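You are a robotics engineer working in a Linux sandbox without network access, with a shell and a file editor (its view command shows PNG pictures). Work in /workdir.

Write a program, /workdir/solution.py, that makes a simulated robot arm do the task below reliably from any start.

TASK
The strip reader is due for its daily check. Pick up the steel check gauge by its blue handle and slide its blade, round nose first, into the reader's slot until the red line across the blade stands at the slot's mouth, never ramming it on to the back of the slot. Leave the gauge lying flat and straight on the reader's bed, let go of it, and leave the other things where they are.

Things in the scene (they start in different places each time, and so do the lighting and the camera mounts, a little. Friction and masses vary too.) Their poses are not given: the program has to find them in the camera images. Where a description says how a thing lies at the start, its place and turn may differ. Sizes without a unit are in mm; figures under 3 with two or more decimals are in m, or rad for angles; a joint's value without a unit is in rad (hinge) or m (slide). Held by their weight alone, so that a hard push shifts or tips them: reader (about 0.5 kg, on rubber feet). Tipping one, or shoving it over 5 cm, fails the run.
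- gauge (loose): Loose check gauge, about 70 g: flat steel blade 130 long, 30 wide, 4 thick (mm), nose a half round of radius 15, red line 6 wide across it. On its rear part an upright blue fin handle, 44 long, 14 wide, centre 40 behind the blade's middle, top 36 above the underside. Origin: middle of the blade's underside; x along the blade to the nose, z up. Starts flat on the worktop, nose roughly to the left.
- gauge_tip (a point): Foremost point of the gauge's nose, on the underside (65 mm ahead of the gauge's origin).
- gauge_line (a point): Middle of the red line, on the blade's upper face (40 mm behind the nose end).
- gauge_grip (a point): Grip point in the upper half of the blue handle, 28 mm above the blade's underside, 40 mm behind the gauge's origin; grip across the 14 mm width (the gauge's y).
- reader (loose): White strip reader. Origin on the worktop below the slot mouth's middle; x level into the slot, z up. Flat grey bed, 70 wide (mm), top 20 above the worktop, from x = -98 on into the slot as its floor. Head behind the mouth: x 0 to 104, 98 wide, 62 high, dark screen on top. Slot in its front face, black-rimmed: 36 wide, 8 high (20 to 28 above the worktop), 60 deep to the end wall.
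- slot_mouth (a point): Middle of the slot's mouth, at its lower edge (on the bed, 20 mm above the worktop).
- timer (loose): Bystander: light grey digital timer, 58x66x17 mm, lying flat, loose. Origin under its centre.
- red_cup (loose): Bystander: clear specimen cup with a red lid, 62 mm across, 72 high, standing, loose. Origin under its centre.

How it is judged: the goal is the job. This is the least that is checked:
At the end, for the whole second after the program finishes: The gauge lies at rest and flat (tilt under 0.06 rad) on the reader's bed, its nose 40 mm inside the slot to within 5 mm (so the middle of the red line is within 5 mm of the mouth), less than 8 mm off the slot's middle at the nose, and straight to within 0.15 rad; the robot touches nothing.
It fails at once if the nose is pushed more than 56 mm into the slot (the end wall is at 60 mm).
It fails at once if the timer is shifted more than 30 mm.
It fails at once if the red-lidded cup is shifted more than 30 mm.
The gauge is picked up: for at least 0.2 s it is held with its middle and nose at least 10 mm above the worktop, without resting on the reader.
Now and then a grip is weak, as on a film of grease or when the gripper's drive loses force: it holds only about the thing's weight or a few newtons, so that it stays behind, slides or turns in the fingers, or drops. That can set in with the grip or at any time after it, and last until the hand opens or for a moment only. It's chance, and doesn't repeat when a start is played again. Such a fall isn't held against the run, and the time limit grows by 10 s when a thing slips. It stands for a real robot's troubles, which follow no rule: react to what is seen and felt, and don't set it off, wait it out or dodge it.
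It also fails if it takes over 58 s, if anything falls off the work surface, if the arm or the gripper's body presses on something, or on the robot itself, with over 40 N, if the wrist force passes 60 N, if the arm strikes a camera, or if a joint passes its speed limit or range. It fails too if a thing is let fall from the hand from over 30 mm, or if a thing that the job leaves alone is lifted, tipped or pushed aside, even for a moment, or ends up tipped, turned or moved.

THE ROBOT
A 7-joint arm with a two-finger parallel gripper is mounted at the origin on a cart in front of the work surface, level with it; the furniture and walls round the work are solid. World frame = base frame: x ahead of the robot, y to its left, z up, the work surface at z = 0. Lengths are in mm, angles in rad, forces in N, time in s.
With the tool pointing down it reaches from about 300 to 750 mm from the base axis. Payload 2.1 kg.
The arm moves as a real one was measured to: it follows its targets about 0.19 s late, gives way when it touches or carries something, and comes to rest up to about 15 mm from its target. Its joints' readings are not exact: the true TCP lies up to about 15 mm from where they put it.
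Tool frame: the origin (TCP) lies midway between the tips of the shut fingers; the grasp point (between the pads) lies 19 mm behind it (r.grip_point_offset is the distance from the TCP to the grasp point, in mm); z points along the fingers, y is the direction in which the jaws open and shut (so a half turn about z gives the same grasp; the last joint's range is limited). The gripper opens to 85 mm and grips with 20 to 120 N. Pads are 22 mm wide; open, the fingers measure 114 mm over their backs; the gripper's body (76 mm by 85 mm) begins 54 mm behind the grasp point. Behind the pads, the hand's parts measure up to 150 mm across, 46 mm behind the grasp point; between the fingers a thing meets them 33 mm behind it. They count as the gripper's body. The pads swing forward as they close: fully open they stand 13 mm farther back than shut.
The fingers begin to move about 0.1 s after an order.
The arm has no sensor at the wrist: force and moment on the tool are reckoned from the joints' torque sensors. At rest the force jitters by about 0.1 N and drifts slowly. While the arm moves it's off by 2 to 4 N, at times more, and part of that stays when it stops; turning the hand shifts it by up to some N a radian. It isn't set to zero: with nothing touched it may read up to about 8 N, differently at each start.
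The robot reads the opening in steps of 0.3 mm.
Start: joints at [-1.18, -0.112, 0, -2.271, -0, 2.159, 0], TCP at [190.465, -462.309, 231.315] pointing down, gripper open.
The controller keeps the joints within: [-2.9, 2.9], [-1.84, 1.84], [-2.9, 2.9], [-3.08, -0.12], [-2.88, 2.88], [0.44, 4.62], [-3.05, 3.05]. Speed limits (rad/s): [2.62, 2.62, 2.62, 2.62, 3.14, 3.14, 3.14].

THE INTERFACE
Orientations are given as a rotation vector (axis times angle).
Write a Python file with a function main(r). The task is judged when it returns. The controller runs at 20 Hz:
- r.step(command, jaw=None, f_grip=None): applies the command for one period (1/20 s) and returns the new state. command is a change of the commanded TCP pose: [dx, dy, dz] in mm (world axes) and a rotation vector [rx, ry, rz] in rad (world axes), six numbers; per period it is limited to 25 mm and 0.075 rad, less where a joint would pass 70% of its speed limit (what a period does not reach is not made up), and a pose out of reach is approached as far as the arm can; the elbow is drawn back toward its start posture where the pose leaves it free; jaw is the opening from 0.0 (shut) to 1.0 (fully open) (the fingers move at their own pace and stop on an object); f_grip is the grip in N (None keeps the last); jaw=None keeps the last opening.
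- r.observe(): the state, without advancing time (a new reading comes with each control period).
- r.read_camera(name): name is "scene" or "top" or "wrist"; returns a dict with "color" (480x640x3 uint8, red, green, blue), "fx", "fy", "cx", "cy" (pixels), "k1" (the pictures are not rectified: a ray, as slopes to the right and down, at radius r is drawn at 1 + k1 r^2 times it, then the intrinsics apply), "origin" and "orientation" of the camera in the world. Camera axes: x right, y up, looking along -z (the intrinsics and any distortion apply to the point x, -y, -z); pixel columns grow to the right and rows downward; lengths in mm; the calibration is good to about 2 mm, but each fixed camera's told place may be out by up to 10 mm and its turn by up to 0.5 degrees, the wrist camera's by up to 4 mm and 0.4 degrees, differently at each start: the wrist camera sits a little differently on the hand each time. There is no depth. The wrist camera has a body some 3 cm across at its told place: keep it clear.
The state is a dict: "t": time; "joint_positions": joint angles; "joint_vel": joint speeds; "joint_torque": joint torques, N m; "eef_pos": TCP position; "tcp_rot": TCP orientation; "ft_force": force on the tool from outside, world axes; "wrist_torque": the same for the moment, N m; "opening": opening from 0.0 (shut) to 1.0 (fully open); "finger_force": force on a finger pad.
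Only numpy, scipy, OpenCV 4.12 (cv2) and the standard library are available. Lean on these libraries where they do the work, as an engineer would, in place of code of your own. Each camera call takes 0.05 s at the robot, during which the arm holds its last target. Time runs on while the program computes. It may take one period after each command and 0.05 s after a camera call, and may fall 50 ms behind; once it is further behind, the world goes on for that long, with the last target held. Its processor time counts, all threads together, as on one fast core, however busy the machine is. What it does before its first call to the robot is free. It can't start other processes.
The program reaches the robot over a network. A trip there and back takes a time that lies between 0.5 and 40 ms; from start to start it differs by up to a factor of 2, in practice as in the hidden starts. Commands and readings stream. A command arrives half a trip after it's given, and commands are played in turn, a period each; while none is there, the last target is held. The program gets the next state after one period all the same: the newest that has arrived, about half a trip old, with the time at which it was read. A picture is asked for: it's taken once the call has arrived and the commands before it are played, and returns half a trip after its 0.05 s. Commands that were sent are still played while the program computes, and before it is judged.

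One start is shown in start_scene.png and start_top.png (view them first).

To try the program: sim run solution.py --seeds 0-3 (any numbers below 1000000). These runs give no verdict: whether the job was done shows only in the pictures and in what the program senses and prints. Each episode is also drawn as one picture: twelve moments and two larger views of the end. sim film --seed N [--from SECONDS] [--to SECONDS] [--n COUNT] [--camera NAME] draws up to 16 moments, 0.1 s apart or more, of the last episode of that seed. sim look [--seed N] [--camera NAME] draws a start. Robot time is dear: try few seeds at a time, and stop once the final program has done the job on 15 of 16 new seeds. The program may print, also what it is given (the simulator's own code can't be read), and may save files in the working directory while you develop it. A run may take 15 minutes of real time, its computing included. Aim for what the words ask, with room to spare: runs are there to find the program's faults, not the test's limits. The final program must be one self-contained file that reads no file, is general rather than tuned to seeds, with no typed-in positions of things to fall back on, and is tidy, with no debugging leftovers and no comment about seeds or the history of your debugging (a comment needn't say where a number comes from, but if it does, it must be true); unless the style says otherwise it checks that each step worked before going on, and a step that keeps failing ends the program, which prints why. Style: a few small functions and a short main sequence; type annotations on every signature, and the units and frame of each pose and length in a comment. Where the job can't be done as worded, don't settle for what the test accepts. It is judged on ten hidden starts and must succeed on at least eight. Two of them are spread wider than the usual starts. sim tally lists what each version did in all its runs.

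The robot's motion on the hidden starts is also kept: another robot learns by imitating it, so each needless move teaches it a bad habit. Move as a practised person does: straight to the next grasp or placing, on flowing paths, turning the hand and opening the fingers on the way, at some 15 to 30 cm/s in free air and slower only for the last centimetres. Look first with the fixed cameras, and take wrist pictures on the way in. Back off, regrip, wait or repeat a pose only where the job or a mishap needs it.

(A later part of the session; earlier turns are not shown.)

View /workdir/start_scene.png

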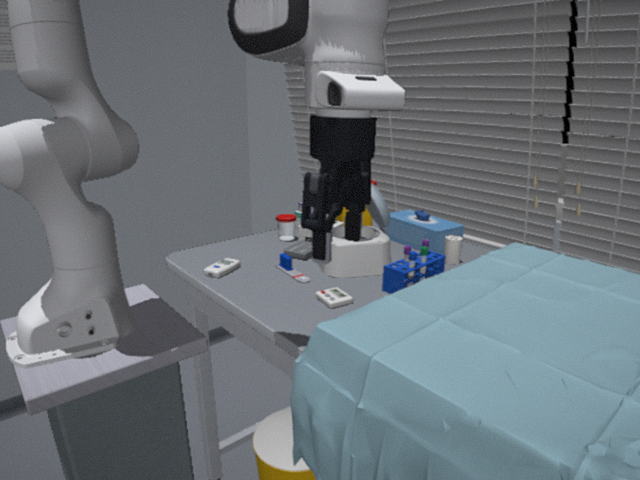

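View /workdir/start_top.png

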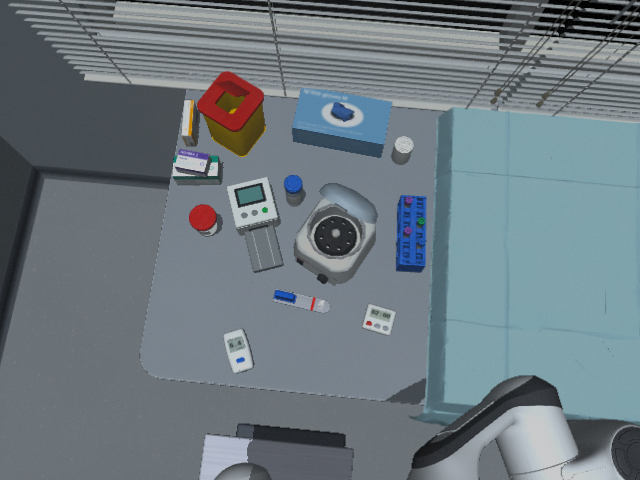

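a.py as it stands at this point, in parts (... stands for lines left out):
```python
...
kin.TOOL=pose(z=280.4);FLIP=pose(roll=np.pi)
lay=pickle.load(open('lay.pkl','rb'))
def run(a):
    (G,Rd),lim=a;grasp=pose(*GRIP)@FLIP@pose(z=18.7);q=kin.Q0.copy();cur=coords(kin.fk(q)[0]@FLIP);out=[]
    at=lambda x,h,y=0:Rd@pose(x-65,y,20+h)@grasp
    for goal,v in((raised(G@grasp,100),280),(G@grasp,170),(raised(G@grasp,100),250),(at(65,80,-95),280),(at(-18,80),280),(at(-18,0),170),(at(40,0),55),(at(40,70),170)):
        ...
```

```bash
cd /workdir; python3 - <<'E'
from ed import *
rep("""models. The hand grips with its camera over the blade, so that blade and slot show in the same
picture and the errors of the arm's readings cancel.""","""models. The hand grips with its camera behind the handle, which keeps the last joint mid-range at
the reader. Gauge and reader are both placed by that camera, so its mounting error cancels.""")
between("GAUGE_EDGES = np.vstack","# Reader frame",'''GAUGE_EDGES = np.vstack([
    edge((28, -12, 4), (28, 12, 4), 10, RED), edge((22, 12, 4), (22, -12, 4), 10, RED),
    sides((23.5, 26.5), 15.2, 4, 4, RED),  # the red line
    edge((-65, 7.5, 4), (-65, -7.5, 4), 12, BLUE), sides((-63, -56), 8.9, 6, 5, BLUE),  # the handle
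    sides((-63, -56), 14.7, 4, 5, LIGHT), sides((-14, 18), 14.7, 4, 6, LIGHT),
    sides((32, 50), 14.7, 4, 4, LIGHT),
    arc((50, 0, 4), 14.5, np.linspace(-1.3, 1.3, 10), LIGHT)])  # the blade

''')
rep("box((-62, -18), (-7, 7), (4, 36))","box((-61.5, -18), (-7, 7), (6, 36))")
between("LEAN = 0.28","HANDLE_WIDTH, JAW",'''FLIP = pose(roll=np.pi)  # the tool frame, pointing down, in a frame with z up
MAX_TWIST = 3.  # rad of hand yaw, from straight away from the base, that the last joint allows
''')
rep("""        self.last_row = self.color.shape[0] - 1.  # px; the fingers may hide the rows below it
""","""        self.clear = np.pad(np.ones(np.subtract(self.color.shape[:2], 6), np.uint8), 3)  # mask
""")
rep('''    def spots(''','''    def mask_hand(self) -> None:
        """Take the black hand, which reaches in from the bottom, out of the clear area."""
        dark = cv2.inRange(cv2.blur(self.color, (3, 3)), (0, 0, 0), (37, 37, 37))
        _, labels = cv2.connectedComponents(dark)
        hand = labels == np.bincount(labels[-1])[1:].argmax() + 1
        self.clear[cv2.dilate(hand.astype(np.uint8), np.ones((9, 9), np.uint8)) > 0] = 0

    def shows(self, frame: Pose, point: Array) -> bool:
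        """Whether a point (mm) given in frame falls in the clear area."""
        pixel = self.project(frame, point).astype(np.float32).reshape(1, 1, 2)
        return bool(cv2.remap(self.clear, pixel, None, cv2.INTER_NEAREST)[0, 0])

    def spots(''')
rep("""    clear = np.zeros(picture.color.shape[:2], np.uint8)
    clear[3:max(int(picture.last_row), 3), 3:-3] = 1
""","""    clear = picture.clear.copy()
""")
rep("""            fingers = np.array([-15., 0, 4])  # mm, tool frame: just ahead of the fingertips
            picture.hand = picture.camera @ self.mount
            picture.last_row = picture.project(picture.hand, fingers)[1]
""","""            picture.hand = picture.camera @ self.mount
            picture.mask_hand()
""")
between("    def choose_turn","    def advance","")
rep("""        self.yaw = self.path[3]  # unwrapped yaw of the goal
""","")
rep("""        self.yaw = target[3] = self.yaw + wrap(target[3] - self.yaw)
""","""        outward = np.arctan2(target[1], target[0])
        twist = wrap(target[3] - outward)
        if abs(twist) > MAX_TWIST - .2 and abs(self.path[3] - outward) > 1:
            twist = np.sign(self.path[3] - outward) * abs(twist) if False else twist
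        target[3] = outward + np.clip(twist, -MAX_TWIST, MAX_TWIST)
""")
between("        outward = np.arctan2(target[1]","        error = self.lagged","""        target[3] = self.reachable_yaw(target)
""")
rep('''    def advance(''','''    def reachable_yaw(self, target: Array) -> float:
        """The target's yaw, unwrapped and clipped to the last joint's range.

        At the end of that range the hand keeps to the side that it has begun to turn to.
        """
        outward = np.arctan2(target[1], target[0])
        twist, begun = wrap(target[3] - outward), self.path[3] - outward
        if abs(twist) > MAX_TWIST - .1 and abs(begun) > 1 and twist * begun < 0:
            twist += 2 * np.pi * np.sign(begun)
        return outward + np.clip(twist, -MAX_TWIST, MAX_TWIST)

    def advance(''')
rep("here[3] = self.yaw = self.path[3]","here[3] = self.path[3]")
rep("    arm.yaw = arm.path[3]\n","")
rep("np.array([16, 16, 16, .05, .05, .05])","np.array([20, 20, 20, .06, .06, .06])")
rep("pose(*GRIP, pitch=-LEAN)","pose(*GRIP)")
rep("    arm.choose_turn(job.gauge @ job.grasp)\n","")
rep("        arm.choose_turn(hand_at(sag, 0))\n","")
rep("""    found = job.fit_gauge(picture, job.gauge, job.doubt / 3, 20)
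""","""    x, _, z, _, pitch, _ = coords(job.grasp @ inv(picture.hand) @ job.gauge)
    squared = picture.hand @ inv(job.grasp) @ pose(x, 0, z, pitch=pitch)  # by the closing pads
    found = job.fit_gauge(picture, squared, GRIPPED, 20)
""")
between("IN_HAND =","class Mishap",'''GRIPPED = np.array([2, 3, .3, .004, .002, .003])
IN_HAND = np.array([3, .3, .3, .002, .002, .002])


''')
between("    def watch_load","def survey",'''    def watch_load(self) -> None:
        """Check how the gauge sits in the fingers, and look for the reader once it is close."""
        if self.arm.gap < HANDLE_WIDTH - 5:
            raise Mishap("the gauge fell from the fingers")
        picture = self.arm.look()
        guess = picture.hand @ self.held
        found = self.fit_gauge(picture, guess, IN_HAND, 12)
        if found is None or abs((inv(guess) @ found)[0, 3]) > 1.2:
            raise Mishap("the gauge slipped in the fingers")
        if abs(self.nose()[3]) < 1 and picture.shows(self.reader, RIM):
            self.see_reader(picture, guess)


''')
rep("HEAD = box((-1","RIM = np.array([0, 0, 36.])  # just above the slot's rim\nHEAD = box((-1")
between("    def place(","    def fit_gauge",'''    def place(self, x: float, y: float, height: float) -> Pose:
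        """Pose of the gauge with its nose at x, y (mm, reader frame), height mm above the bed."""
        return self.reader @ pose(x - NOSE[0], y, BED_TOP + height)

    def hand_for(self, x: float, y: float, height: float) -> Pose:
        """TCP pose that holds the gauge at place(x, y, height), nose a trifle down."""
        return pivoted(self.place(x, y, height), NOSE, .008) @ inv(self.held)

''')
rep("""        self.reader_misses = self.reader_misses + 1 if found is None else 0
""","")
rep("""    reader_misses: int = 0  # pictures since then
""","")
between("def carry(","def release",'''def carry(job: Job) -> None:
    """Lift the gauge and bring it down over the bed, its nose in front of the slot.

    The path bends in from the side, where the wrist camera sees the slot past the fingers.
    """
    arm, lifted = job.arm, raised(job.arm.hand, CARRY_HEIGHT - job.gauge[2, 3])
    high, side = CARRY_HEIGHT - BED_TOP, np.sign((inv(job.reader) @ arm.hand)[1, 3])

    def sighted() -> bool:
        """Whether the reader was seen with the hand turned much as it will be at the slot."""
        return job.seen_from is not None and abs(coords(inv(job.reader) @ job.seen_from)[3]) < .35

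    arm.move(lambda: lifted, FAST, lambda: arm.left[2] < 40, job.watch_load)
    arm.move(lambda: job.hand_for(65, 100 * side, high), FAST, lambda: arm.to_go < 110,
             job.watch_load, .5)
    arm.move(lambda: job.hand_for(65, 100 * side, high), FAST, sighted, job.watch_load, .2,
             timeout=3)
    arm.move(lambda: job.hand_for(DOCK, 0, high), FAST, lambda: arm.to_go < 20, job.watch_load, .2)
    arm.move(lambda: job.hand_for(DOCK, 0, 3), NEAR, lambda: job.nose()[2] < 20, job.watch_load,
             guard=12, timeout=3)


def insert(job: Job) -> None:
    """Slide the blade along the bed into the slot, up to the red line."""
    arm, unloaded = job.arm, job.arm.state["ft_force"][2]

    def sliding(x: float) -> Pose:
        """Aim a little into the bed, and give way as it presses back."""
        return job.hand_for(x, 0, -2 + .5 * max(arm.state["ft_force"][2] - unloaded, 0))

    def lined_up() -> bool:
        x, y, z = job.nose()[:3]
        return x > 3 or (x > -15 and abs(y) < 2.5 and z < 2)

    waiting = max(job.nose()[0], -5)
    arm.move(lambda: sliding(waiting), SLIDE, lined_up, job.watch_load, guard=14, timeout=3)
    arm.move(lambda: sliding(DEPTH), SLIDE, lambda: abs(job.nose()[0] - DEPTH) < .8,
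             job.watch_load, guard=14, timeout=4)


''')
rep("job.place(-8, 0)","job.place(-8, 0, 0)")
rep("arm.jaw, arm.force = JAW_OPEN, GRIP_FORCE","arm.jaw, arm.force = JAW_OPEN + 16, GRIP_FORCE")
rep("    arm = job.arm\n\n    def miss","    arm, job.arm.jaw = job.arm, JAW_OPEN\n\n    def miss")
rep("""    grip = apply(inv(job.held) @ inv(job.grasp), GRIP)  # between the pads, mm, gauge frame
    sag = max(coords(job.grasp @ job.held)[4], 0)
""","""    grip, sag = GRIP, .7
""")
save()
E
python3 - <<'E'
import re
s=open('rec.py').read()
s=s.replace("last_row=picture.last_row,","")
s=s.replace("    _pk.dump(_LOG","    _LOG['pics']=[(n,s,dict(c,color=cv2.imencode('.png' if len(_LOG['pics'])<70 else '.jpg',c['color'])[1])) for n,s,c in _LOG['pics']]\n    _pk.dump(_LOG")
open('rec.py','w').write(s)
open('ld.py','w').write('''import pickle,cv2
def load(sd):
    L=pickle.load(open(f'logs/s{sd}.pkl','rb'))
    for n,s,c in L['pics']: c['color']=cv2.imdecode(c['color'],1)
    return L
''')
for f in('show.py','summ.py','dbg.py'):
    s=open(f).read()
    s=re.sub(r"pickle.load\(open\(f'logs/s\{(.*?)\}.pkl','rb'\)\)",r"load(\1)",s).replace("import pickle,sys","import sys\nfrom ld import load").replace("p.last_row=f['last_row']","p.mask_hand()")
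    s=s.replace("im[:330,130:530]","im[60:460,200:640]").replace("im[40:280,220:460]","im[180:440,220:480]").replace("[:300,170:490,::-1]","[140:440,250:570,::-1]").replace("[170,0]","[250,140]")
    open(f,'w').write(s)
E
rm logs/*; ./run.sh 20,70; python3 summ.py 20 70;  python3 show.py 20 2 | cut -c1-200
```

View /workdir/m.png

```text
seed 20: ran (14.39 s, 0.29 s of it while the program computed)
  peaks (forces smoothed over 0.04 s; joint_speed as a share of its limit): {'wrist_N': 6.72, 'joint_speed': 0.26}
  printed:
    Attempt 1: the hand met something
    Done: the nose is 39.5 mm in, -1.5 mm off the middle and turned 0.012 rad
    log 2265_-643
seed 70: ran (11.58 s, 0.18 s of it while the program computed)
  peaks (forces smoothed over 0.04 s; joint_speed as a share of its limit): {'wrist_N': 5.09, 'joint_speed': 0.33}
  printed:
    Done: the nose is 39.3 mm in, -2.8 mm off the middle and turned -0.002 rad
    log 1993_-601
seed 20 drawn, picture: /workdir/pics/film_15_20.png
seed 70 drawn, picture: /workdir/pics/film_15_70.png
2 run
20 pi@0.2 pi@1.4 pi@2.9 ca@3.2 ca@3.6 ca@4.5 ca@5.0 ca@5.7 in@6.4 re@7.1 re@7.3 pi@8.0 pi@8.0 pi@10.3 in@10.7 in@10.7 re@11.9 re@12.1 end 12.7
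    fails [(17, 'r')] q3 0.43 q7 0.34 q5 0.09 slot y,z,yaw,pitch (array([-0.1,  0.4, -1. , -0.9]), array([1.1, 2.1, 0.2, 0.6]))
70 pi@0.2 pi@2.2 pi@4.4 ca@4.8 ca@5.1 ca@5.2 ca@6.0 ca@6.6 in@7.4 in@8.0 re@9.2 re@9.4 end 10.0
    fails [(2, 'g'), (20, 'r')] q3 0.42 q7 0.25 q5 0.19 slot y,z,yaw,pitch (array([-0.7, -0.7, -0.1, -0.9]), array([ 0.9,  2.4, -0. ,  0.2]))
0.17 ('pick', 527) [ 190.83 -462.71  232.2    -1.18   -0.     -0.  ] trim [0. 0. 0.] rel [ -65.3 -441.5  -20.   -66.3    0.     0. ] F [ 1.7 -1.  -0.6] 85.0 0 [ 0. -0.]
0.27 ('pick', 527) [ 191.76 -462.1   231.98   -1.17   -0.     -0.  ] trim [ 0.3  0.3 -0.3] rel [ -65.3 -441.5  -20.   -66.3    0.     0. ] F [ 0.4 -2.   0.4] 80.4 0 [ 0. -0.]
0.37 ('pick', 527) [ 198.6  -455.91  228.34   -1.14    0.     -0.  ] trim [ 1.3  1.5 -1.2] rel [ -65.3 -441.5  -20.   -66.3    0.     0. ] F [-1.3 -2.   1. ] 67.0 0 [ 0.01 -0.02]
0.47 ('pick', 527) [ 214.94 -442.26  220.21   -1.08    0.01   -0.  ] trim [ 2.2  3.2 -2. ] rel [ -65.3 -441.5  -20.   -66.3    0.     0. ] F [ 0.  -2.7  0.4] 52.7 0 [ 0.03 -0.03]
0.57 ('pick', 527) [ 237.12 -421.13  211.64   -1.02    0.02   -0.01] trim [ 1.4  4.6 -1.2] rel [ -65.3 -441.5  -20.   -66.3    0.     0. ] F [-0.1 -2.5 -0.4] 37.2 0 [ 0.06 -0.04]
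0.67 ('pick', 527) [ 258.16 -396.    207.5    -0.96    0.02   -0.01] trim [-1.7  4.7  1. ] rel [ -65.3 -441.5  -20.   -66.3    0.     0. ] F [ 1.9 -0.6 -0.8] 34.1 0 [ 0.09 -0.04]
0.77 ('pick', 527) [ 273.6  -372.36  209.52   -0.91    0.02   -0.01] trim [-5.9  3.2  3.4] rel [ -65.3 -441.5  -20.   -66.3    0.     0. ] F [ 1.  -1.5 -0.4] 34.1 0 [ 0.11 -0.04]
0.87 ('pick', 527) [ 285.61 -352.53  215.03   -0.87    0.     -0.  ] trim [-9.4  1.3  4.4] rel [ -65.3 -441.5  -20.   -66.3    0.     0. ] F [ 0.8 -2.2  1.4] 34.1 0 [ 0.13 -0.04]
0.97 ('pick', 527) [ 296.57 -333.69  217.51   -0.82   -0.01   -0.  ] trim [-11.4  -0.    3.1] rel [ -65.3 -441.5  -20.   -66.3    0.     0. ] F [-0.8 -1.7  1.7] 34.1 0 [ 0.14 -0.06]
1.07 ('pick', 527) [ 309.5  -313.82  210.06   -0.76   -0.02   -0.  ] trim [-11.6  -0.4  -0.1] rel [ -65.3 -441.5  -20.   -66.3    0.     0. ] F [-2.3 -1.5  1.1] 34.1 0 [ 0.16 -0.07]
1.17 ('pick', 527) [ 324.85 -290.68  192.84   -0.7    -0.02   -0.01] trim [-10.7  -0.4  -3.2] rel [ -65.3 -441.5  -20.   -66.3    0.     0. ] F [-1.8 -2.5  1.4] 34.1 0 [ 0.19 -0.07]
1.27 ('pick', 527) [ 341.75 -265.46  171.78   -0.64   -0.01   -0.01] trim [-9.4 -1.  -4.8] rel [ -65.3 -441.5  -20.   -66.3    0.     0. ] F [-2.4 -1.8  0.9] 34.1 0 [ 0.22 -0.07]
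1.37 ('pick', 529) [ 359.31 -241.77  151.15   -0.58   -0.01   -0.  ] trim [-8.1 -2.5 -4.6] rel [ -65.3 -441.5  -20.   -66.3    0.     0. ] F [-1.4 -1.8  0.6] 34.1 0 [ 0.25 -0.06]
1.52 ('pick', 529) [ 381.35 -213.33  124.98   -0.52    0.      0.01] trim [-7.6 -5.1 -2.8] rel [ -65.8 -442.2  -20.2  -67.6    0.3    0.2] F [-1.4 -1.4 -0.2] 34.1 0 [ 0.27 -0.04]
1.62 ('pick', 529) [ 391.   -204.18  112.53   -0.5    -0.      0.01] trim [-6.8 -7.8 -1.1] rel [ -65.8 -442.2  -20.2  -67.6    0.3    0.2] F [-1.5 -1.7  1.4] 34.1 0 [ 0.28 -0.03]
1.78 ('pick', 529) [ 401.58 -198.33   92.64   -0.49   -0.      0.01] trim [-5.6 -8.8 -0.5] rel [ -66.1 -442.5  -20.1  -68.2    0.2    0.2] F [-1.2 -2.6  0.7] 34.1 0 [0.28 0.01]
1.88 ('pick', 529) [ 405.46 -195.97   81.56   -0.48    0.      0.01] trim [-3.9 -8.2 -0.4] rel [ -66.1 -442.5  -20.1  -68.2    0.2    0.2] F [-2.9 -3.   1.1] 34.1 0 [0.28 0.02]
2.04 ('pick', 529) [ 410.89 -190.11   69.98   -0.47    0.01    0.01] trim [-2.3 -7.2  0.2] rel [ -66.1 -442.5  -20.1  -68.2    0.1    0.2] F [-2.  -1.8 -0.2] 34.1 0 [0.28 0.04]
2.14 ('pick', 529) [ 413.99 -187.88   67.42   -0.47    0.01    0.01] trim [-1.1 -6.7  0.8] rel [ -66.1 -442.5  -20.1  -68.2    0.1    0.2] F [-2.6 -2.3  0.4] 34.1 0 [0.28 0.05]
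2.31 ('pick', 529) [ 417.65 -188.13   62.59   -0.47   -0.      0.  ] trim [-0.7 -6.1  0.1] rel [ -66.1 -442.6  -20.1  -68.3    0.1    0.2] F [-2.  -1.8  1.2] 34.1 0 [0.26 0.07]
2.41 ('pick', 529) [ 418.84 -189.26   54.7    -0.47   -0.01    0.  ] trim [-0.9 -5.2 -2. ] rel [ -66.1 -442.6  -20.1  -68.3    0.1    0.2] F [-1.6 -2.   2.3] 34.1 0 [0.25 0.09]
2.58 ('pick', 529) [ 416.09 -187.03   33.07   -0.47    0.      0.  ] trim [-1.  -4.  -3.2] rel [ -66.1 -442.5  -20.1  -68.3    0.1    0.2] F [-3.  -1.2 -0.8] 34.1 0 [0.23 0.1 ]
2.67 ('pick', 529) [ 413.99 -184.78   24.07   -0.47    0.01    0.01] trim [-0.3 -3.5 -1.9] rel [ -66.1 -442.5  -20.1  -68.3    0.1    0.2] F [-2.5 -1.7 -1.3] 34.1 0 [0.22 0.1 ]
2.83 ('pick', 529) [ 415.5  -183.65   22.54   -0.46    0.01    0.01] trim [ 0.9 -3.5  0.2] rel [ -66.1 -442.6  -20.1  -68.4    0.1    0.2] F [-2.2 -1.8 -0.5] 34.1 0 [0.21 0.11]
2.93 ('pick', 532) [ 418.73 -184.04   24.08   -0.46    0.01    0.01] trim [ 1.3 -3.6  1.4] rel [ -66.1 -442.6  -20.1  -68.4    0.1    0.2] F [-1.7 -1.9 -0.6] 34.1 0 [0.2  0.11]
3.03 ('pick', 532) [ 420.47 -184.64   24.96   -0.46    0.      0.01] trim [ 0.9 -3.6  1.8] rel [ -66.1 -442.6  -20.1  -68.4    0.1    0.2] F [-1.4 -2.  -0.4] 21.9 0 [0.2  0.11]
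3.13 ('pick', 532) [ 420.8  -185.26   25.62   -0.46    0.      0.  ] trim [ 0.1 -3.3  1.8] rel [ -66.1 -442.6  -20.1  -68.4    0.1    0.2] F [-2.1 -1.8  0. ] 12.5 60 [0.19 0.11]
3.29 ('carry', 557) [ 420.18 -185.98   25.51   -0.46    0.      0.  ] trim [-0.7 -2.8  1.5] rel [ -66.3 -443.7  -20.   -68.1    0.1    0.2] F [-1.7 -2.1 -0.8] 12.5 60 [0.18 0.11]
3.39 ('carry', 557) [ 420.67 -186.36   26.41   -0.46   -0.      0.  ] trim [-1.2 -2.2  1.9] rel [ -66.6 -444.   -20.   -68.1    0.1    0.1] F [-1.8 -1.7 -1.4] 12.5 60 [0.18 0.11]
3.55 ('carry', 557) [ 422.84 -188.38   40.08   -0.47   -0.01   -0.  ] trim [-1.9 -1.5  3.9] rel [ -65.2 -445.3  -16.4  -68.    -0.5   -0. ] F [-1.8 -2.1 -2.6] 12.5 60 [0.18 0.11]
3.65 ('carry', 558) [ 423.46 -189.63   58.31   -0.47   -0.01   -0.01] trim [-2.9 -0.3  6.6] rel [ -64.7 -448.5    3.8  -68.9   -0.8   -0.5] F [-0.9 -2.7 -1.7] 12.5 60 [0.18 0.1 ]
3.75 ('carry', 558) [ 424.13 -188.85   83.36   -0.46    0.     -0.01] trim [-3.6  1.5  8.5] rel [ -64.8 -448.7   24.7  -68.7   -0.1   -0.8] F [-0.3 -4.7 -0.7] 12.5 60 [0.18 0.07]
3.85 ('carry', 558) [ 428.09 -181.96  109.04   -0.42   -0.     -0.01] trim [-4.1  4.   7.7] rel [ -59.9 -443.7   51.   -65.6    0.2   -1. ] F [-2.9 -5.9  1.5] 12.5 60 [0.18 0.03]
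3.95 ('carry', 558) [ 434.33 -164.15  125.93   -0.36   -0.01   -0.01] trim [-5.3  6.7  4. ] rel [ -48.8 -428.9   74.   -60.4   -0.6   -0.8] F [-2.1 -5.3  2.5] 12.5 60 [ 0.19 -0.  ]
4.12 ('carry', 558) [ 440.21 -115.68  128.06   -0.27   -0.01   -0.  ] trim [-7.5  6.3 -0.4] rel [ -25.1 -379.4   85.5  -50.8   -1.2   -0.4] F [-1.1 -2.5 -0. ] 12.5 60 [ 0.23 -0.01]
4.22 ('carry', 558) [438.97 -89.55 122.96  -0.21   0.01  -0.  ] trim [-9.3  2.2 -2.3] rel [ -16.8 -347.3   80.1  -45.6   -0.1   -0.2] F [-0.6 -4.9 -0.3] 12.5 60 [ 0.25 -0.01]
4.32 ('carry', 558) [437.93 -66.   119.14  -0.16   0.02  -0.  ] trim [-9.6 -1.9 -2. ] rel [ -10.9 -317.9   74.   -40.4    1.2   -0.1] F [-1.6 -4.4  0.5] 12.5 60 [ 0.27 -0.01]
4.42 ('carry', 558) [440.17 -43.36 118.71  -0.11   0.02  -0.  ] trim [-8.7 -4.9 -0.2] rel [  -3.5 -291.    71.3  -35.5    1.7   -0.1] F [-1.6 -5.1  0.6] 12.5 60 [ 0.28 -0.01]
4.58 ('carry', 560) [446.92  -5.79 122.36  -0.03   0.01  -0.  ] trim [-7.5 -6.3  1.7] rel [   6.2 -264.5   72.3  -30.4    1.5   -0.2] F [-1.5 -4.7 -0.7] 12.5 60 [ 0.31 -0.01]
4.67 ('carry', 560) [451.32  16.45 125.68   0.02  -0.    -0.  ] trim [-6.9 -7.1  2.6] rel [  24.1 -221.4   78.2  -22.     0.3   -0.3] F [-1.8 -6.7 -0.5] 12.5 60 [ 0.33 -0.01]
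4.83 ('carry', 560) [456.    56.16 130.49   0.11  -0.01  -0.  ] trim [-6.5 -7.2  2.2] rel [  40.  -176.5   84.7  -13.4   -0.9   -0.4] F [-0.9 -4.7  0.5] 12.5 60 [ 0.36 -0.01]
4.99 ('carry', 560) [457.18  87.23 130.9    0.17  -0.01   0.  ] trim [-5.9 -8.   0.8] rel [  44.7 -150.9   85.2   -7.9    1.     0.6] F [-2.4 -5.4 -0.3] 12.5 60 [ 0.37 -0.01]
5.09 ('carry', 562) [458.43  97.13 128.84   0.18  -0.     0.01] trim [-4.6 -9.5 -0.4] rel [  51.6 -120.6   83.5   -3.1    1.7    1.5] F [-2.6 -5.8  0.8] 12.5 60 [ 0.37 -0.  ]
5.26 ('carry', 562) [457.56 105.1  123.72   0.19   0.01   0.01] trim [-3.5 -9.3 -0.9] rel [  54.3 -110.8   76.9   -2.4    2.7    1.8] F [-1.9 -7.6  0.7] 12.5 60 [0.37 0.02]
5.42 ('carry', 562) [445.32 128.89 119.95   0.19   0.02   0.01] trim [-3.5 -6.7 -0.3] rel [  52.9 -104.5   73.4   -2.4    3.3    1.8] F [-1.3 -6.  -0.5] 12.5 60 [0.38 0.07]
5.53 ('carry', 562) [431.29 149.76 118.49   0.21   0.02  -0.  ] trim [-4.2 -6.1  1.1] rel [ 42.6 -69.5  69.8  -0.8   4.    1.3] F [-0.1 -5.6  0.1] 12.5 60 [0.4  0.11]
5.68 ('carry', 563) [398.46 178.68 118.94   0.22   0.01  -0.01] trim [-4.5 -8.3  2.8] rel [ 20.2 -30.2  70.1   0.7   3.8   0.7] F [-1.2 -4.2 -0.6] 12.5 60 [0.42 0.16]
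5.78 ('carry', 563) [381.48 185.77 121.44   0.22   0.    -0.01] trim [ -2.8 -12.    4. ] rel [  3.5 -14.4  73.1   1.    3.2   0. ] F [-3.7 -4.5 -0.9] 12.5 60 [0.43 0.18]
5.94 ('carry', 563) [373.07 182.3  119.94   0.21  -0.03  -0.02] trim [ -0.5 -14.3   3.7] rel [-7.9 -9.6 77.2  0.7  1.8 -0.8] F [-3. -5. -0.] 12.5 60 [0.43 0.2 ]
6.04 ('carry', 563) [372.26 177.55 111.84   0.2   -0.04  -0.02] trim [  0.2 -12.5   1.4] rel [-13.1 -16.2  74.1  -0.5  -1.   -1.1] F [-2.  -6.   0.3] 12.5 60 [0.42 0.2 ]
6.14 ('carry', 563) [370.94 176.29  96.81   0.2   -0.04  -0.02] trim [-0.1 -8.7 -1.6] rel [-14.3 -19.9  63.8  -1.2  -1.8  -0.7] F [-1.7 -7.   0.9] 12.5 60 [0.41 0.22]
6.30 ('carry', 563) [364.66 181.5   66.16   0.2   -0.02  -0.01] trim [-0.4 -4.6 -3.1] rel [-19.  -15.1  32.9  -0.9  -0.4  -0.5] F [-3.1 -5.5  1.1] 12.5 60 [0.41 0.27]
6.40 ('insert', 580) [360.93 185.31  51.77   0.2   -0.    -0.01] trim [ 0.7 -1.5 -1.7] rel [-23.6  -9.7  13.7  -0.6   1.3   0.1] F [-2.1 -5.4 -0.6] 12.5 60 [0.4  0.29]
6.57 ('insert', 580) [365.52 192.17  46.07   0.21  -0.    -0.  ] trim [2.5 0.6 1. ] rel [-25.   -5.2   2.3  -0.5   2.4   0.6] F [-2.7 -6.3 -0.5] 12.5 60 [0.38 0.32]
6.67 ('insert', 580) [372.44 195.66  48.72   0.21  -0.01  -0.01] trim [3.1 0.8 2.2] rel [-15.3  -0.1   2.5  -0.4   1.5   0.6] F [-2.  -5.9 -0.5] 12.5 60 [0.37 0.33]
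6.77 ('insert', 580) [378.   196.35  50.59   0.21  -0.02  -0.01] trim [2.4 0.3 1.5] rel [-7.9  0.7  6.3 -0.3  0.4  0.4] F [-2.1 -5.2  0.3] 12.5 60 [0.35 0.34]
6.93 ('insert', 580) [378.33 193.21  47.32   0.21  -0.01  -0.01] trim [1.2 0.3 0. ] rel [-5.2 -2.4  5.  -0.3  0.4 -0.1] F [-2.2 -5.5 -0.5] 12.5 60 [0.33 0.34]
7.03 ('insert', 580) [377.14 192.61  44.57   0.21  -0.01  -0.01] trim [ 0.8  1.1 -1. ] rel [-7.1 -3.6  1.4 -0.4  1.1 -0.2] F [-5.9 -7.6 13.7] 12.5 62 [0.32 0.34]
7.13 ('release', 591) [378.17 193.99  44.85   0.21  -0.01  -0.01] trim [-0.1 -0.1 -0. ] rel [-7.6 -3.5 -0.  -0.4  1.2 -0.1] F [-2.9 -6.3  2.2] 12.5 60 [0.31 0.34]
7.23 ('release', 591) [378.36 193.79  44.8    0.21  -0.01  -0.01] trim [-0.4 -0.5 -0.1] rel [-7.6 -3.5 -0.  -0.4  1.2 -0.1] F [-2.9 -5.8  0.2] 24.4 0 [0.3  0.34]
7.33 ('release', 592) [378.99 192.39  44.7    0.2   -0.01  -0.01] trim [-0.8 -0.8 -0.2] rel [-7.6 -3.5 -0.  -0.4  1.2 -0.1] F [-3.1 -5.6 -0.3] 39.3 0 [0.29 0.34]
7.43 ('release', 592) [379.5  191.39  44.69   0.2   -0.01  -0.01] trim [-1.4 -0.6  0.2] rel [-7.6 -3.5 -0.  -0.4  1.2 -0.1] F [-2.8 -5.9 -0.4] 49.9 0 [0.28 0.34]
7.53 ('release', 592) [379.33 191.86  47.21   0.2   -0.01  -0.01] trim [-2.2 -0.3  1.8] rel [-7.6 -3.5 -0.  -0.4  1.2 -0.1] F [-3.4 -5.8 -2.1] 49.9 0 [0.28 0.33]
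7.63 ('release', 592) [378.98 192.58  57.05   0.2   -0.    -0.01] trim [-2.8 -0.1  4.8] rel [-7.6 -3.5 -0.  -0.4  1.2 -0.1] F [-1.9 -6.1 -2.8] 49.9 0 [0.27 0.31]
7.73 ('release', 592) [380.65 193.57  75.23   0.2    0.    -0.01] trim [-3.4 -0.2  7.8] rel [-7.6 -3.5 -0.  -0.4  1.2 -0.1] F [-2.6 -4.9 -1.5] 49.9 0 [0.27 0.29]
7.83 ('release', 592) [383.11 194.59  96.73   0.2   -0.01  -0.02] trim [-4.7 -0.5  8.7] rel [-7.6 -3.5 -0.  -0.4  1.2 -0.1] F [-2.  -4.   0.4] 49.9 0 [0.26 0.28]
7.99 ('pick', 527) [383.3  195.3  119.33   0.21  -0.03  -0.02] trim [-6.6 -1.2  6.8] rel [-5.1 -1.8  0.5 -0.2 -0.   0.6] F [-1.  -5.6  0.7] 49.9 0 [0.24 0.27]
8.09 ('pick', 529) [380.57 194.61 121.9    0.21  -0.03  -0.02] trim [-8.2 -1.9  2.7] rel [-5.1 -1.8  0.5 -0.2 -0.   0.6] F [-1.4 -4.7 -0.3] 45.4 0 [0.24 0.26]
8.25 ('pick', 529) [375.98 192.05 121.8    0.21  -0.02  -0.01] trim [-9.  -2.4  0.2] rel [-4.8 -1.7  0.6 -0.2  0.1  0.6] F [-1.2 -4.6  0. ] 34.1 0 [0.22 0.25]
8.35 ('pick', 529) [376.02 191.13 121.9    0.21  -0.02  -0.01] trim [-8.7 -2.   0.1] rel [-4.8 -1.7  0.6 -0.2  0.1  0.6] F [-1.6 -4.9  0.2] 34.1 0 [0.21 0.24]
8.51 ('pick', 529) [374.27 190.86 119.58   0.21  -0.01  -0.01] trim [-8.5 -1.4  0.1] rel [-5.  -1.7  0.9 -0.1  0.5  0.6] F [-1.1 -5.3  0.4] 34.1 0 [0.21 0.24]
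8.61 ('pick', 529) [372.85 191.8  113.16   0.21  -0.01  -0.01] trim [-7.5 -0.7 -1.4] rel [-5.  -1.7  0.9 -0.1  0.5  0.6] F [-1.8 -5.2  1.6] 34.1 0 [0.2  0.24]
8.78 ('pick', 529) [373.24 193.65  85.78   0.22  -0.03   0.01] trim [-6.4 -0.4 -4. ] rel [-5.3 -1.6  0.7 -0.1  0.8  0.6] F [-1.8 -5.6  0.7] 34.1 0 [0.2  0.24]
8.88 ('pick', 529) [371.84 192.19  66.59   0.22  -0.02   0.01] trim [-5.2 -0.4 -4. ] rel [-5.3 -1.6  0.7 -0.1  0.8  0.6] F [-2.2 -6.4  0.6] 34.1 0 [0.19 0.25]
9.04 ('pick', 529) [369.39 189.03  45.65   0.22   0.01  -0.  ] trim [-3.5  0.1 -2.3] rel [-5.6 -1.2  0.4  0.1  0.8  0.6] F [-2.1 -7.4 -0.1] 34.1 0 [0.18 0.27]
9.14 ('pick', 529) [371.05 190.26  43.55   0.21   0.01  -0.  ] trim [-1.5  1.4  1. ] rel [-5.6 -1.2  0.4  0.1  0.8  0.6] F [-2.3 -7.1 -0.5] 34.1 0 [0.17 0.28]
9.30 ('pick', 529) [377.93 196.05  49.65   0.22  -0.01   0.  ] trim [-0.1  2.   3.4] rel [-5.6 -1.3  2.  -0.1 -0.8  0.5] F [-2.5 -5.3  0.1] 34.1 0 [0.17 0.28]
9.40 ('pick', 529) [380.24 198.01  53.04   0.22  -0.02   0.  ] trim [-0.8  1.1  3.3] rel [-5.6 -1.3  2.  -0.1 -0.8  0.5] F [-2.3 -6.3  1.4] 34.1 0 [0.16 0.28]
9.56 ('pick', 529) [378.42 195.54  51.24   0.22  -0.02  -0.01] trim [-2.1 -0.3  2.1] rel [-5.7 -1.2  0.4 -0.1  0.2  0.7] F [-0.9 -5.2  1.4] 34.1 0 [0.15 0.3 ]
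9.66 ('pick', 529) [375.63 193.    48.92   0.21  -0.02  -0.01] trim [-2.6 -0.7  1.3] rel [-5.7 -1.2  0.4 -0.1  0.2  0.7] F [-1.5 -5.5  0.4] 34.1 0 [0.15 0.3 ]
9.82 ('pick', 529) [374.86 191.99  47.64   0.21  -0.02  -0.01] trim [-2.3 -0.4  0.7] rel [-5.9 -1.   0.4  0.1  0.8  0.7] F [-1.2 -5.6  1.1] 34.1 0 [0.14 0.3 ]
9.92 ('pick', 529) [375.09 192.47  47.23   0.21  -0.02  -0.01] trim [-2.   0.   0.1] rel [-5.9 -1.   0.4  0.1  0.8  0.7] F [-1.3 -5.4  1.4] 34.1 0 [0.14 0.3 ]
10.08 ('pick', 529) [374.02 192.61  45.75   0.21  -0.02  -0.01] trim [-1.7  0.4 -0.7] rel [-5.9 -1.   0.2  0.1  0.9  0.8] F [-1.5 -5.7  1.1] 34.1 0 [0.13 0.3 ]
10.18 ('pick', 529) [373.56 192.49  44.83   0.21  -0.02  -0.01] trim [-1.1  0.7 -1.2] rel [-5.9 -1.   0.2  0.1  0.9  0.8] F [-1.2 -5.3  1. ] 34.1 0 [0.13 0.3 ]
10.28 ('pick', 532) [373.51 192.2   44.18   0.21  -0.02  -0.01] trim [-0.4  1.  -1.5] rel [-5.9 -1.   0.2  0.1  0.9  0.8] F [-1.2 -5.6  1. ] 34.1 0 [0.13 0.3 ]
10.38 ('pick', 532) [374.01 192.04  43.94   0.21  -0.02  -0.01] trim [ 0.2  1.5 -1.8] rel [-5.9 -1.   0.2  0.1  0.9  0.8] F [-1.6 -5.3  1. ] 29.2 0 [0.12 0.3 ]
10.48 ('pick', 532) [374.89 192.29  43.97   0.21  -0.02  -0.01] trim [ 0.7  1.9 -2. ] rel [-5.9 -1.   0.2  0.1  0.9  0.8] F [-2.  -5.2  0.5] 14.6 0 [0.12 0.3 ]
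10.65 ('insert', 580) [376.15 193.25  44.15   0.21  -0.02  -0.01] trim [ 0.9  2.3 -2.3] rel [-4.7 -2.6  0.2 -0.   0.9  0.4] F [-3.  -6.2  3.6] 12.5 60 [0.12 0.3 ]
10.75 ('insert', 581) [376.29 193.57  44.17   0.21  -0.02  -0.01] trim [ 0.7  2.4 -2.6] rel [-3.9 -2.   0.2  0.   0.9  0.4] F [-2.4 -6.2  2.2] 12.5 60 [0.11 0.3 ]
10.85 ('insert', 581) [376.76 194.3   44.24   0.21  -0.02  -0.01] trim [ 0.8  2.6 -3. ] rel [-3.7 -1.5  0.2  0.1  0.9  0.4] F [-2.9 -6.1  0.7] 12.5 60 [0.11 0.3 ]
11.01 ('insert', 581) [381.48 196.7   44.29   0.21  -0.02  -0.01] trim [ 1.2  2.7 -3.3] rel [-0.1 -0.1  0.4  0.2  0.6  0.5] F [-3.9 -5.7  0.8] 12.5 60 [0.1 0.3]
11.11 ('insert', 581) [386.8  198.47  44.4    0.21  -0.02  -0.  ] trim [ 1.6  2.5 -3.6] rel [4.5 0.5 0.7 0.  0.3 0.6] F [-5.1 -7.2  0.4] 12.5 60 [0.1 0.3]
11.27 ('insert', 581) [397.82 201.47  44.66   0.21  -0.03  -0.  ] trim [ 1.6  2.1 -3.9] rel [11.1  0.6  1.1 -0.3 -0.1  0.8] F [-4.6 -6.1  2.3] 12.5 60 [0.09 0.3 ]
11.37 ('insert', 581) [403.56 203.11  44.89   0.2   -0.04   0.  ] trim [ 0.5  1.4 -4.3] rel [22.3  0.6  1.9 -0.9 -0.8  1.1] F [-3.7 -5.5  2.8] 12.5 60 [0.09 0.3 ]
11.47 ('insert', 581) [407.43 203.87  44.94   0.2   -0.03  -0.  ] trim [-0.5  0.6 -4.7] rel [27.2  0.7  1.9 -1.  -0.7  1. ] F [-4.  -5.9  1.5] 12.5 60 [0.08 0.3 ]
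11.62 ('insert', 581) [412.69 205.    44.88   0.21  -0.02  -0.01] trim [-1. -0. -5.] rel [32.6  0.6  0.8 -0.8  0.2  0.5] F [-3.4 -5.   3.4] 12.5 60 [0.08 0.3 ]
11.72 ('insert', 581) [415.51 205.77  44.91   0.21  -0.02  -0.01] trim [-1.4 -0.6 -5.2] rel [35.7  0.8  0.5 -0.7  0.4  0.4] F [-3.3 -5.   3.9] 12.5 60 [0.07 0.3 ]
11.89 ('insert', 581) [417.86 205.93  44.96   0.21  -0.02  -0.01] trim [-1.7 -1.2 -5.4] rel [38.3  1.1  0.6 -0.6  0.2  0.4] F [-3.8 -5.   3.3] 12.5 60 [0.07 0.3 ]
11.99 ('release', 591) [418.01 205.87  44.96   0.21  -0.02  -0.01] trim [-2.  -1.6 -5.5] rel [39.5  0.9  0.7 -0.4  0.2  0.3] F [-4.  -4.9  3.3] 12.5 60 [0.07 0.3 ]
12.09 ('release', 591) [417.56 205.54  44.07   0.21  -0.02  -0.01] trim [-2.  -1.9 -5.5] rel [39.5  0.9  0.7 -0.4  0.2  0.3] F [-3.2 -5.4  0.7] 24.7 0 [0.07 0.3 ]
12.19 ('release', 592) [416.75 204.85  42.43   0.21  -0.02  -0.01] trim [-1.8 -2.  -5.2] rel [39.5  0.9  0.7 -0.4  0.2  0.3] F [-3.  -5.5  0.1] 39.3 0 [0.06 0.3 ]
12.29 ('release', 592) [416.98 204.78  42.26   0.21  -0.02  -0.01] trim [-1.4 -1.9 -4. ] rel [39.5  0.9  0.7 -0.4  0.2  0.3] F [-3.2 -6.   0.3] 49.9 0 [0.06 0.3 ]
12.39 ('release', 592) [418.65 205.48  45.43   0.21  -0.02  -0.01] trim [-1.2 -1.7 -1.6] rel [39.5  0.9  0.7 -0.4  0.2  0.3] F [-3.8 -5.8 -1.6] 49.9 0 [0.06 0.3 ]
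12.49 ('release', 592) [421.09 205.97  56.11   0.21  -0.01  -0.02] trim [-1.6 -1.6  2. ] rel [39.5  0.9  0.7 -0.4  0.2  0.3] F [-4.  -5.2 -3.2] 49.9 0 [0.06 0.29]
12.59 ('release', 592) [424.09 206.29  74.5    0.21  -0.01  -0.02] trim [-2.8 -1.7  5.3] rel [39.5  0.9  0.7 -0.4  0.2  0.3] F [-2.8 -5.4 -2.1] 49.9 0 [0.06 0.29]
12.69 ('release', 592) [425.67 206.48  95.72   0.21  -0.02  -0.02] trim [-4.8 -1.8  6.7] rel [39.5  0.9  0.7 -0.4  0.2  0.3] F [-2.2 -5.9  0.1] 49.9 0 [0.06 0.29]
2 1.43 g 50 (array([ 453.17, -204.19,   11.4 ,  -45.61,    0.25,    0.21]), array([ 5.83,  3.64, 11.4 , -1.3 ,  0.25,  0.21])) 0.013
3 1.68 g 12 (array([ 453.56, -203.18,   11.69,  -46.17,    0.21,    0.22]), array([-0.1 ,  1.08,  0.28, -0.55, -0.05,  0.01])) 0.008
4 1.94 g 12 (array([ 453.65, -202.54,   11.54,  -46.19,    0.12,    0.21]), array([-0.2 ,  0.61, -0.15, -0.02, -0.09, -0.01])) 0.004
5 2.21 g 12 (array([ 453.85, -202.19,   11.06,  -46.31,    0.09,    0.19]), array([ 0.03,  0.41, -0.48, -0.13, -0.03, -0.02])) 0.008
6 2.48 g 12 (array([ 453.69, -201.83,   10.98,  -46.26,    0.12,    0.18]), array([-0.31,  0.25, -0.08,  0.05,  0.03, -0.02])) 0.004
7 2.73 g 12 (array([ 453.61, -201.62,   10.8 ,  -46.38,    0.1 ,    0.16]), array([-0.16,  0.16, -0.17, -0.12, -0.02, -0.02])) 0.007
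8 3.19 g 20 (array([ 453.99, -202.43,   10.96,  -46.04,    0.04,    0.33]), array([ 0.7 , -0.49,  0.16,  0.4 , -0.05,  0.01])) 0.008
9 3.50 g 12 (array([ 455.26, -204.33,   14.73,  -45.99,   -0.67,   -0.03]), array([-0.02,  0.03,  0.12,  0.07, -0.05,  0.  ])) 0.004
10 4.02 g 12 (array([ 469.82, -175.63,  112.6 ,  -34.97,   -1.14,   -0.69]), array([-0.03,  0.05,  0.15,  0.07, -0.05,  0.  ])) 0.007
11 4.53 g 12 (array([478.93, -33.52, 104.34,  -7.96,   1.44,  -0.17]), array([-0.12, -0.02,  0.1 ,  0.  , -0.05,  0.  ])) 0.008
12 4.73 g 12 (array([488.86,  18.76, 111.43,   3.02,  -0.24,  -0.32]), array([-0.14, -0.03,  0.11,  0.06, -0.06,  0.  ])) 0.004
13 4.94 g 12 (array([493.64,  73.43, 117.08,  13.9 ,  -1.14,  -0.22]), array([-0.16,  0.01,  0.11,  0.05, -0.06,  0.  ])) 0.004
13 4.94 r 40 (array([484.8 , 217.56,   9.92,  21.41,  -2.06,  -1.04]), array([ 5.38,  0.74, -0.88, -0.59, -2.06, -1.04])) 0.020
14 5.16 g 12 (array([495.13, 104.1 , 114.06,  18.89,  -0.22,   0.85]), array([-0.18,  0.  ,  0.1 ,  0.05, -0.06,  0.  ])) 0.008
14 5.16 r 8 (array([484.75, 217.68,  10.84,  21.44,  -2.18,  -1.05]), array([-0.01,  0.12,  0.92,  0.03, -0.12, -0.02])) 0.008
15 5.38 g 12 (array([491.82, 116.34, 107.32,  19.  ,   1.04,   0.83]), array([-0.18, -0.  ,  0.1 ,  0.05, -0.06,  0.  ])) 0.004
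15 5.38 r 6 (array([484.63, 218.08,  11.07,  21.41,  -2.23,  -1.07]), array([-0.02,  0.42,  0.24, -0.03, -0.05, -0.02])) 0.004
16 5.58 g 12 (array([466.01, 158.66, 103.11,  21.35,   1.73,  -0.11]), array([-0.18, -0.02,  0.09,  0.06, -0.07,  0.  ])) 0.004
17 5.89 g 12 (array([412.53, 193.09, 108.12,  22.15,  -0.62,  -1.95]), array([-0.17, -0.  ,  0.1 ,  0.06, -0.06,  0.  ])) 0.008
17 5.89 r 21 None 0.004
18 6.20 g 12 (array([407.83, 183.08,  82.15,  20.24,  -3.94,  -1.72]), array([-0.17,  0.  ,  0.12,  0.06, -0.06,  0.  ])) 0.008
19 6.52 g 12 (array([397.11, 194.73,  32.61,  20.96,   0.12,  -0.38]), array([-0.19,  0.01,  0.11,  0.08, -0.07,  0.  ])) 0.004
20 6.83 g 12 (array([415.07, 203.38,  36.8 ,  21.2 ,  -2.19,  -0.88]), array([-0.16,  0.02,  0.11,  0.08, -0.07,  0.  ])) 0.004
21 7.94 g 50 (array([416.06, 201.65,  30.03,  21.26,  -2.27,  -0.42]), array([ 2.49,  1.52, -0.22,  0.21, -1.27,  0.77])) 0.008
22 8.20 g 50 (array([416.32, 201.82,  30.26,  21.21,  -2.09,  -0.43]), array([ 0.29,  0.12,  0.22, -0.05,  0.18, -0.01])) 0.015
23 8.46 g 12 (array([416.08, 201.71,  30.8 ,  21.29,  -1.71,  -0.45]), array([-0.24, -0.07,  0.55,  0.08,  0.38, -0.01])) 0.008
24 8.72 g 12 (array([415.78, 201.76,  30.73,  21.33,  -1.45,  -0.46]), array([-0.29,  0.12, -0.06,  0.04,  0.26, -0.01])) 0.006
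25 8.99 g 12 (array([415.42, 202.01,  30.46,  21.46,  -1.4 ,  -0.44]), array([-0.31,  0.32, -0.27,  0.13,  0.05,  0.02])) 0.008
26 9.25 g 12 (array([415.4 , 202.03,  30.93,  21.33,  -3.05,  -0.57]), array([-0.  ,  0.02,  0.47, -0.14, -1.65, -0.13])) 0.004
27 9.51 g 12 (array([415.35, 202.08,  30.01,  21.34,  -2.02,  -0.41]), array([-0.07,  0.06, -0.91,  0.02,  1.03,  0.16])) 0.008
28 9.77 g 12 (array([415.09, 202.16,  30.41,  21.47,  -1.43,  -0.37]), array([-0.23,  0.13,  0.4 ,  0.13,  0.59,  0.05])) 0.004
29 10.03 g 12 (array([415.06, 202.17,  30.34,  21.46,  -1.3 ,  -0.31]), array([-0.03,  0.02, -0.06, -0.01,  0.13,  0.06])) 0.012
30 10.60 g 20 (array([416.74, 200.92,  30.42,  21.37,  -1.32,  -0.67]), array([ 1.38, -0.59,  0.05,  0.13, -0.02, -0.  ])) 0.007
31 10.91 g 12 (array([417.85, 202.61,  30.34,  21.6 ,  -1.43,  -0.67]), array([-0.  , -0.01,  0.03,  0.  , -0.02, -0.  ])) 0.004
32 11.22 g 12 (array([431.84, 207.7 ,  30.97,  21.11,  -2.35,  -0.25]), array([-0.01,  0.05,  0.05,  0.03, -0.02, -0.  ])) 0.008
33 11.53 g 12 (array([448.86, 211.84,  31.52,  20.55,  -2.62,  -0.25]), array([-0.04,  0.06,  0.02,  0.04, -0.  , -0.  ])) 0.007
34 11.84 g 12 (array([457.8 , 214.01,  31.24,  20.87,  -2.  ,  -0.68]), array([-0.07,  0.07,  0.  ,  0.03,  0.  , -0.01])) 0.004
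35 12.80 g 20 (array([459.9 , 214.44,  30.94,  22.24,  -1.96,  -0.74]), array([ 1.02,  0.31, -0.36,  1.24,  0.04,  0.  ])) 0.008
35 12.80 r 20 (array([484.8 , 221.93,  11.24,  21.02,  -2.31,  -0.69]), array([ 0.99,  3.72,  0.18, -0.39, -0.08,  0.37])) 0.008
```

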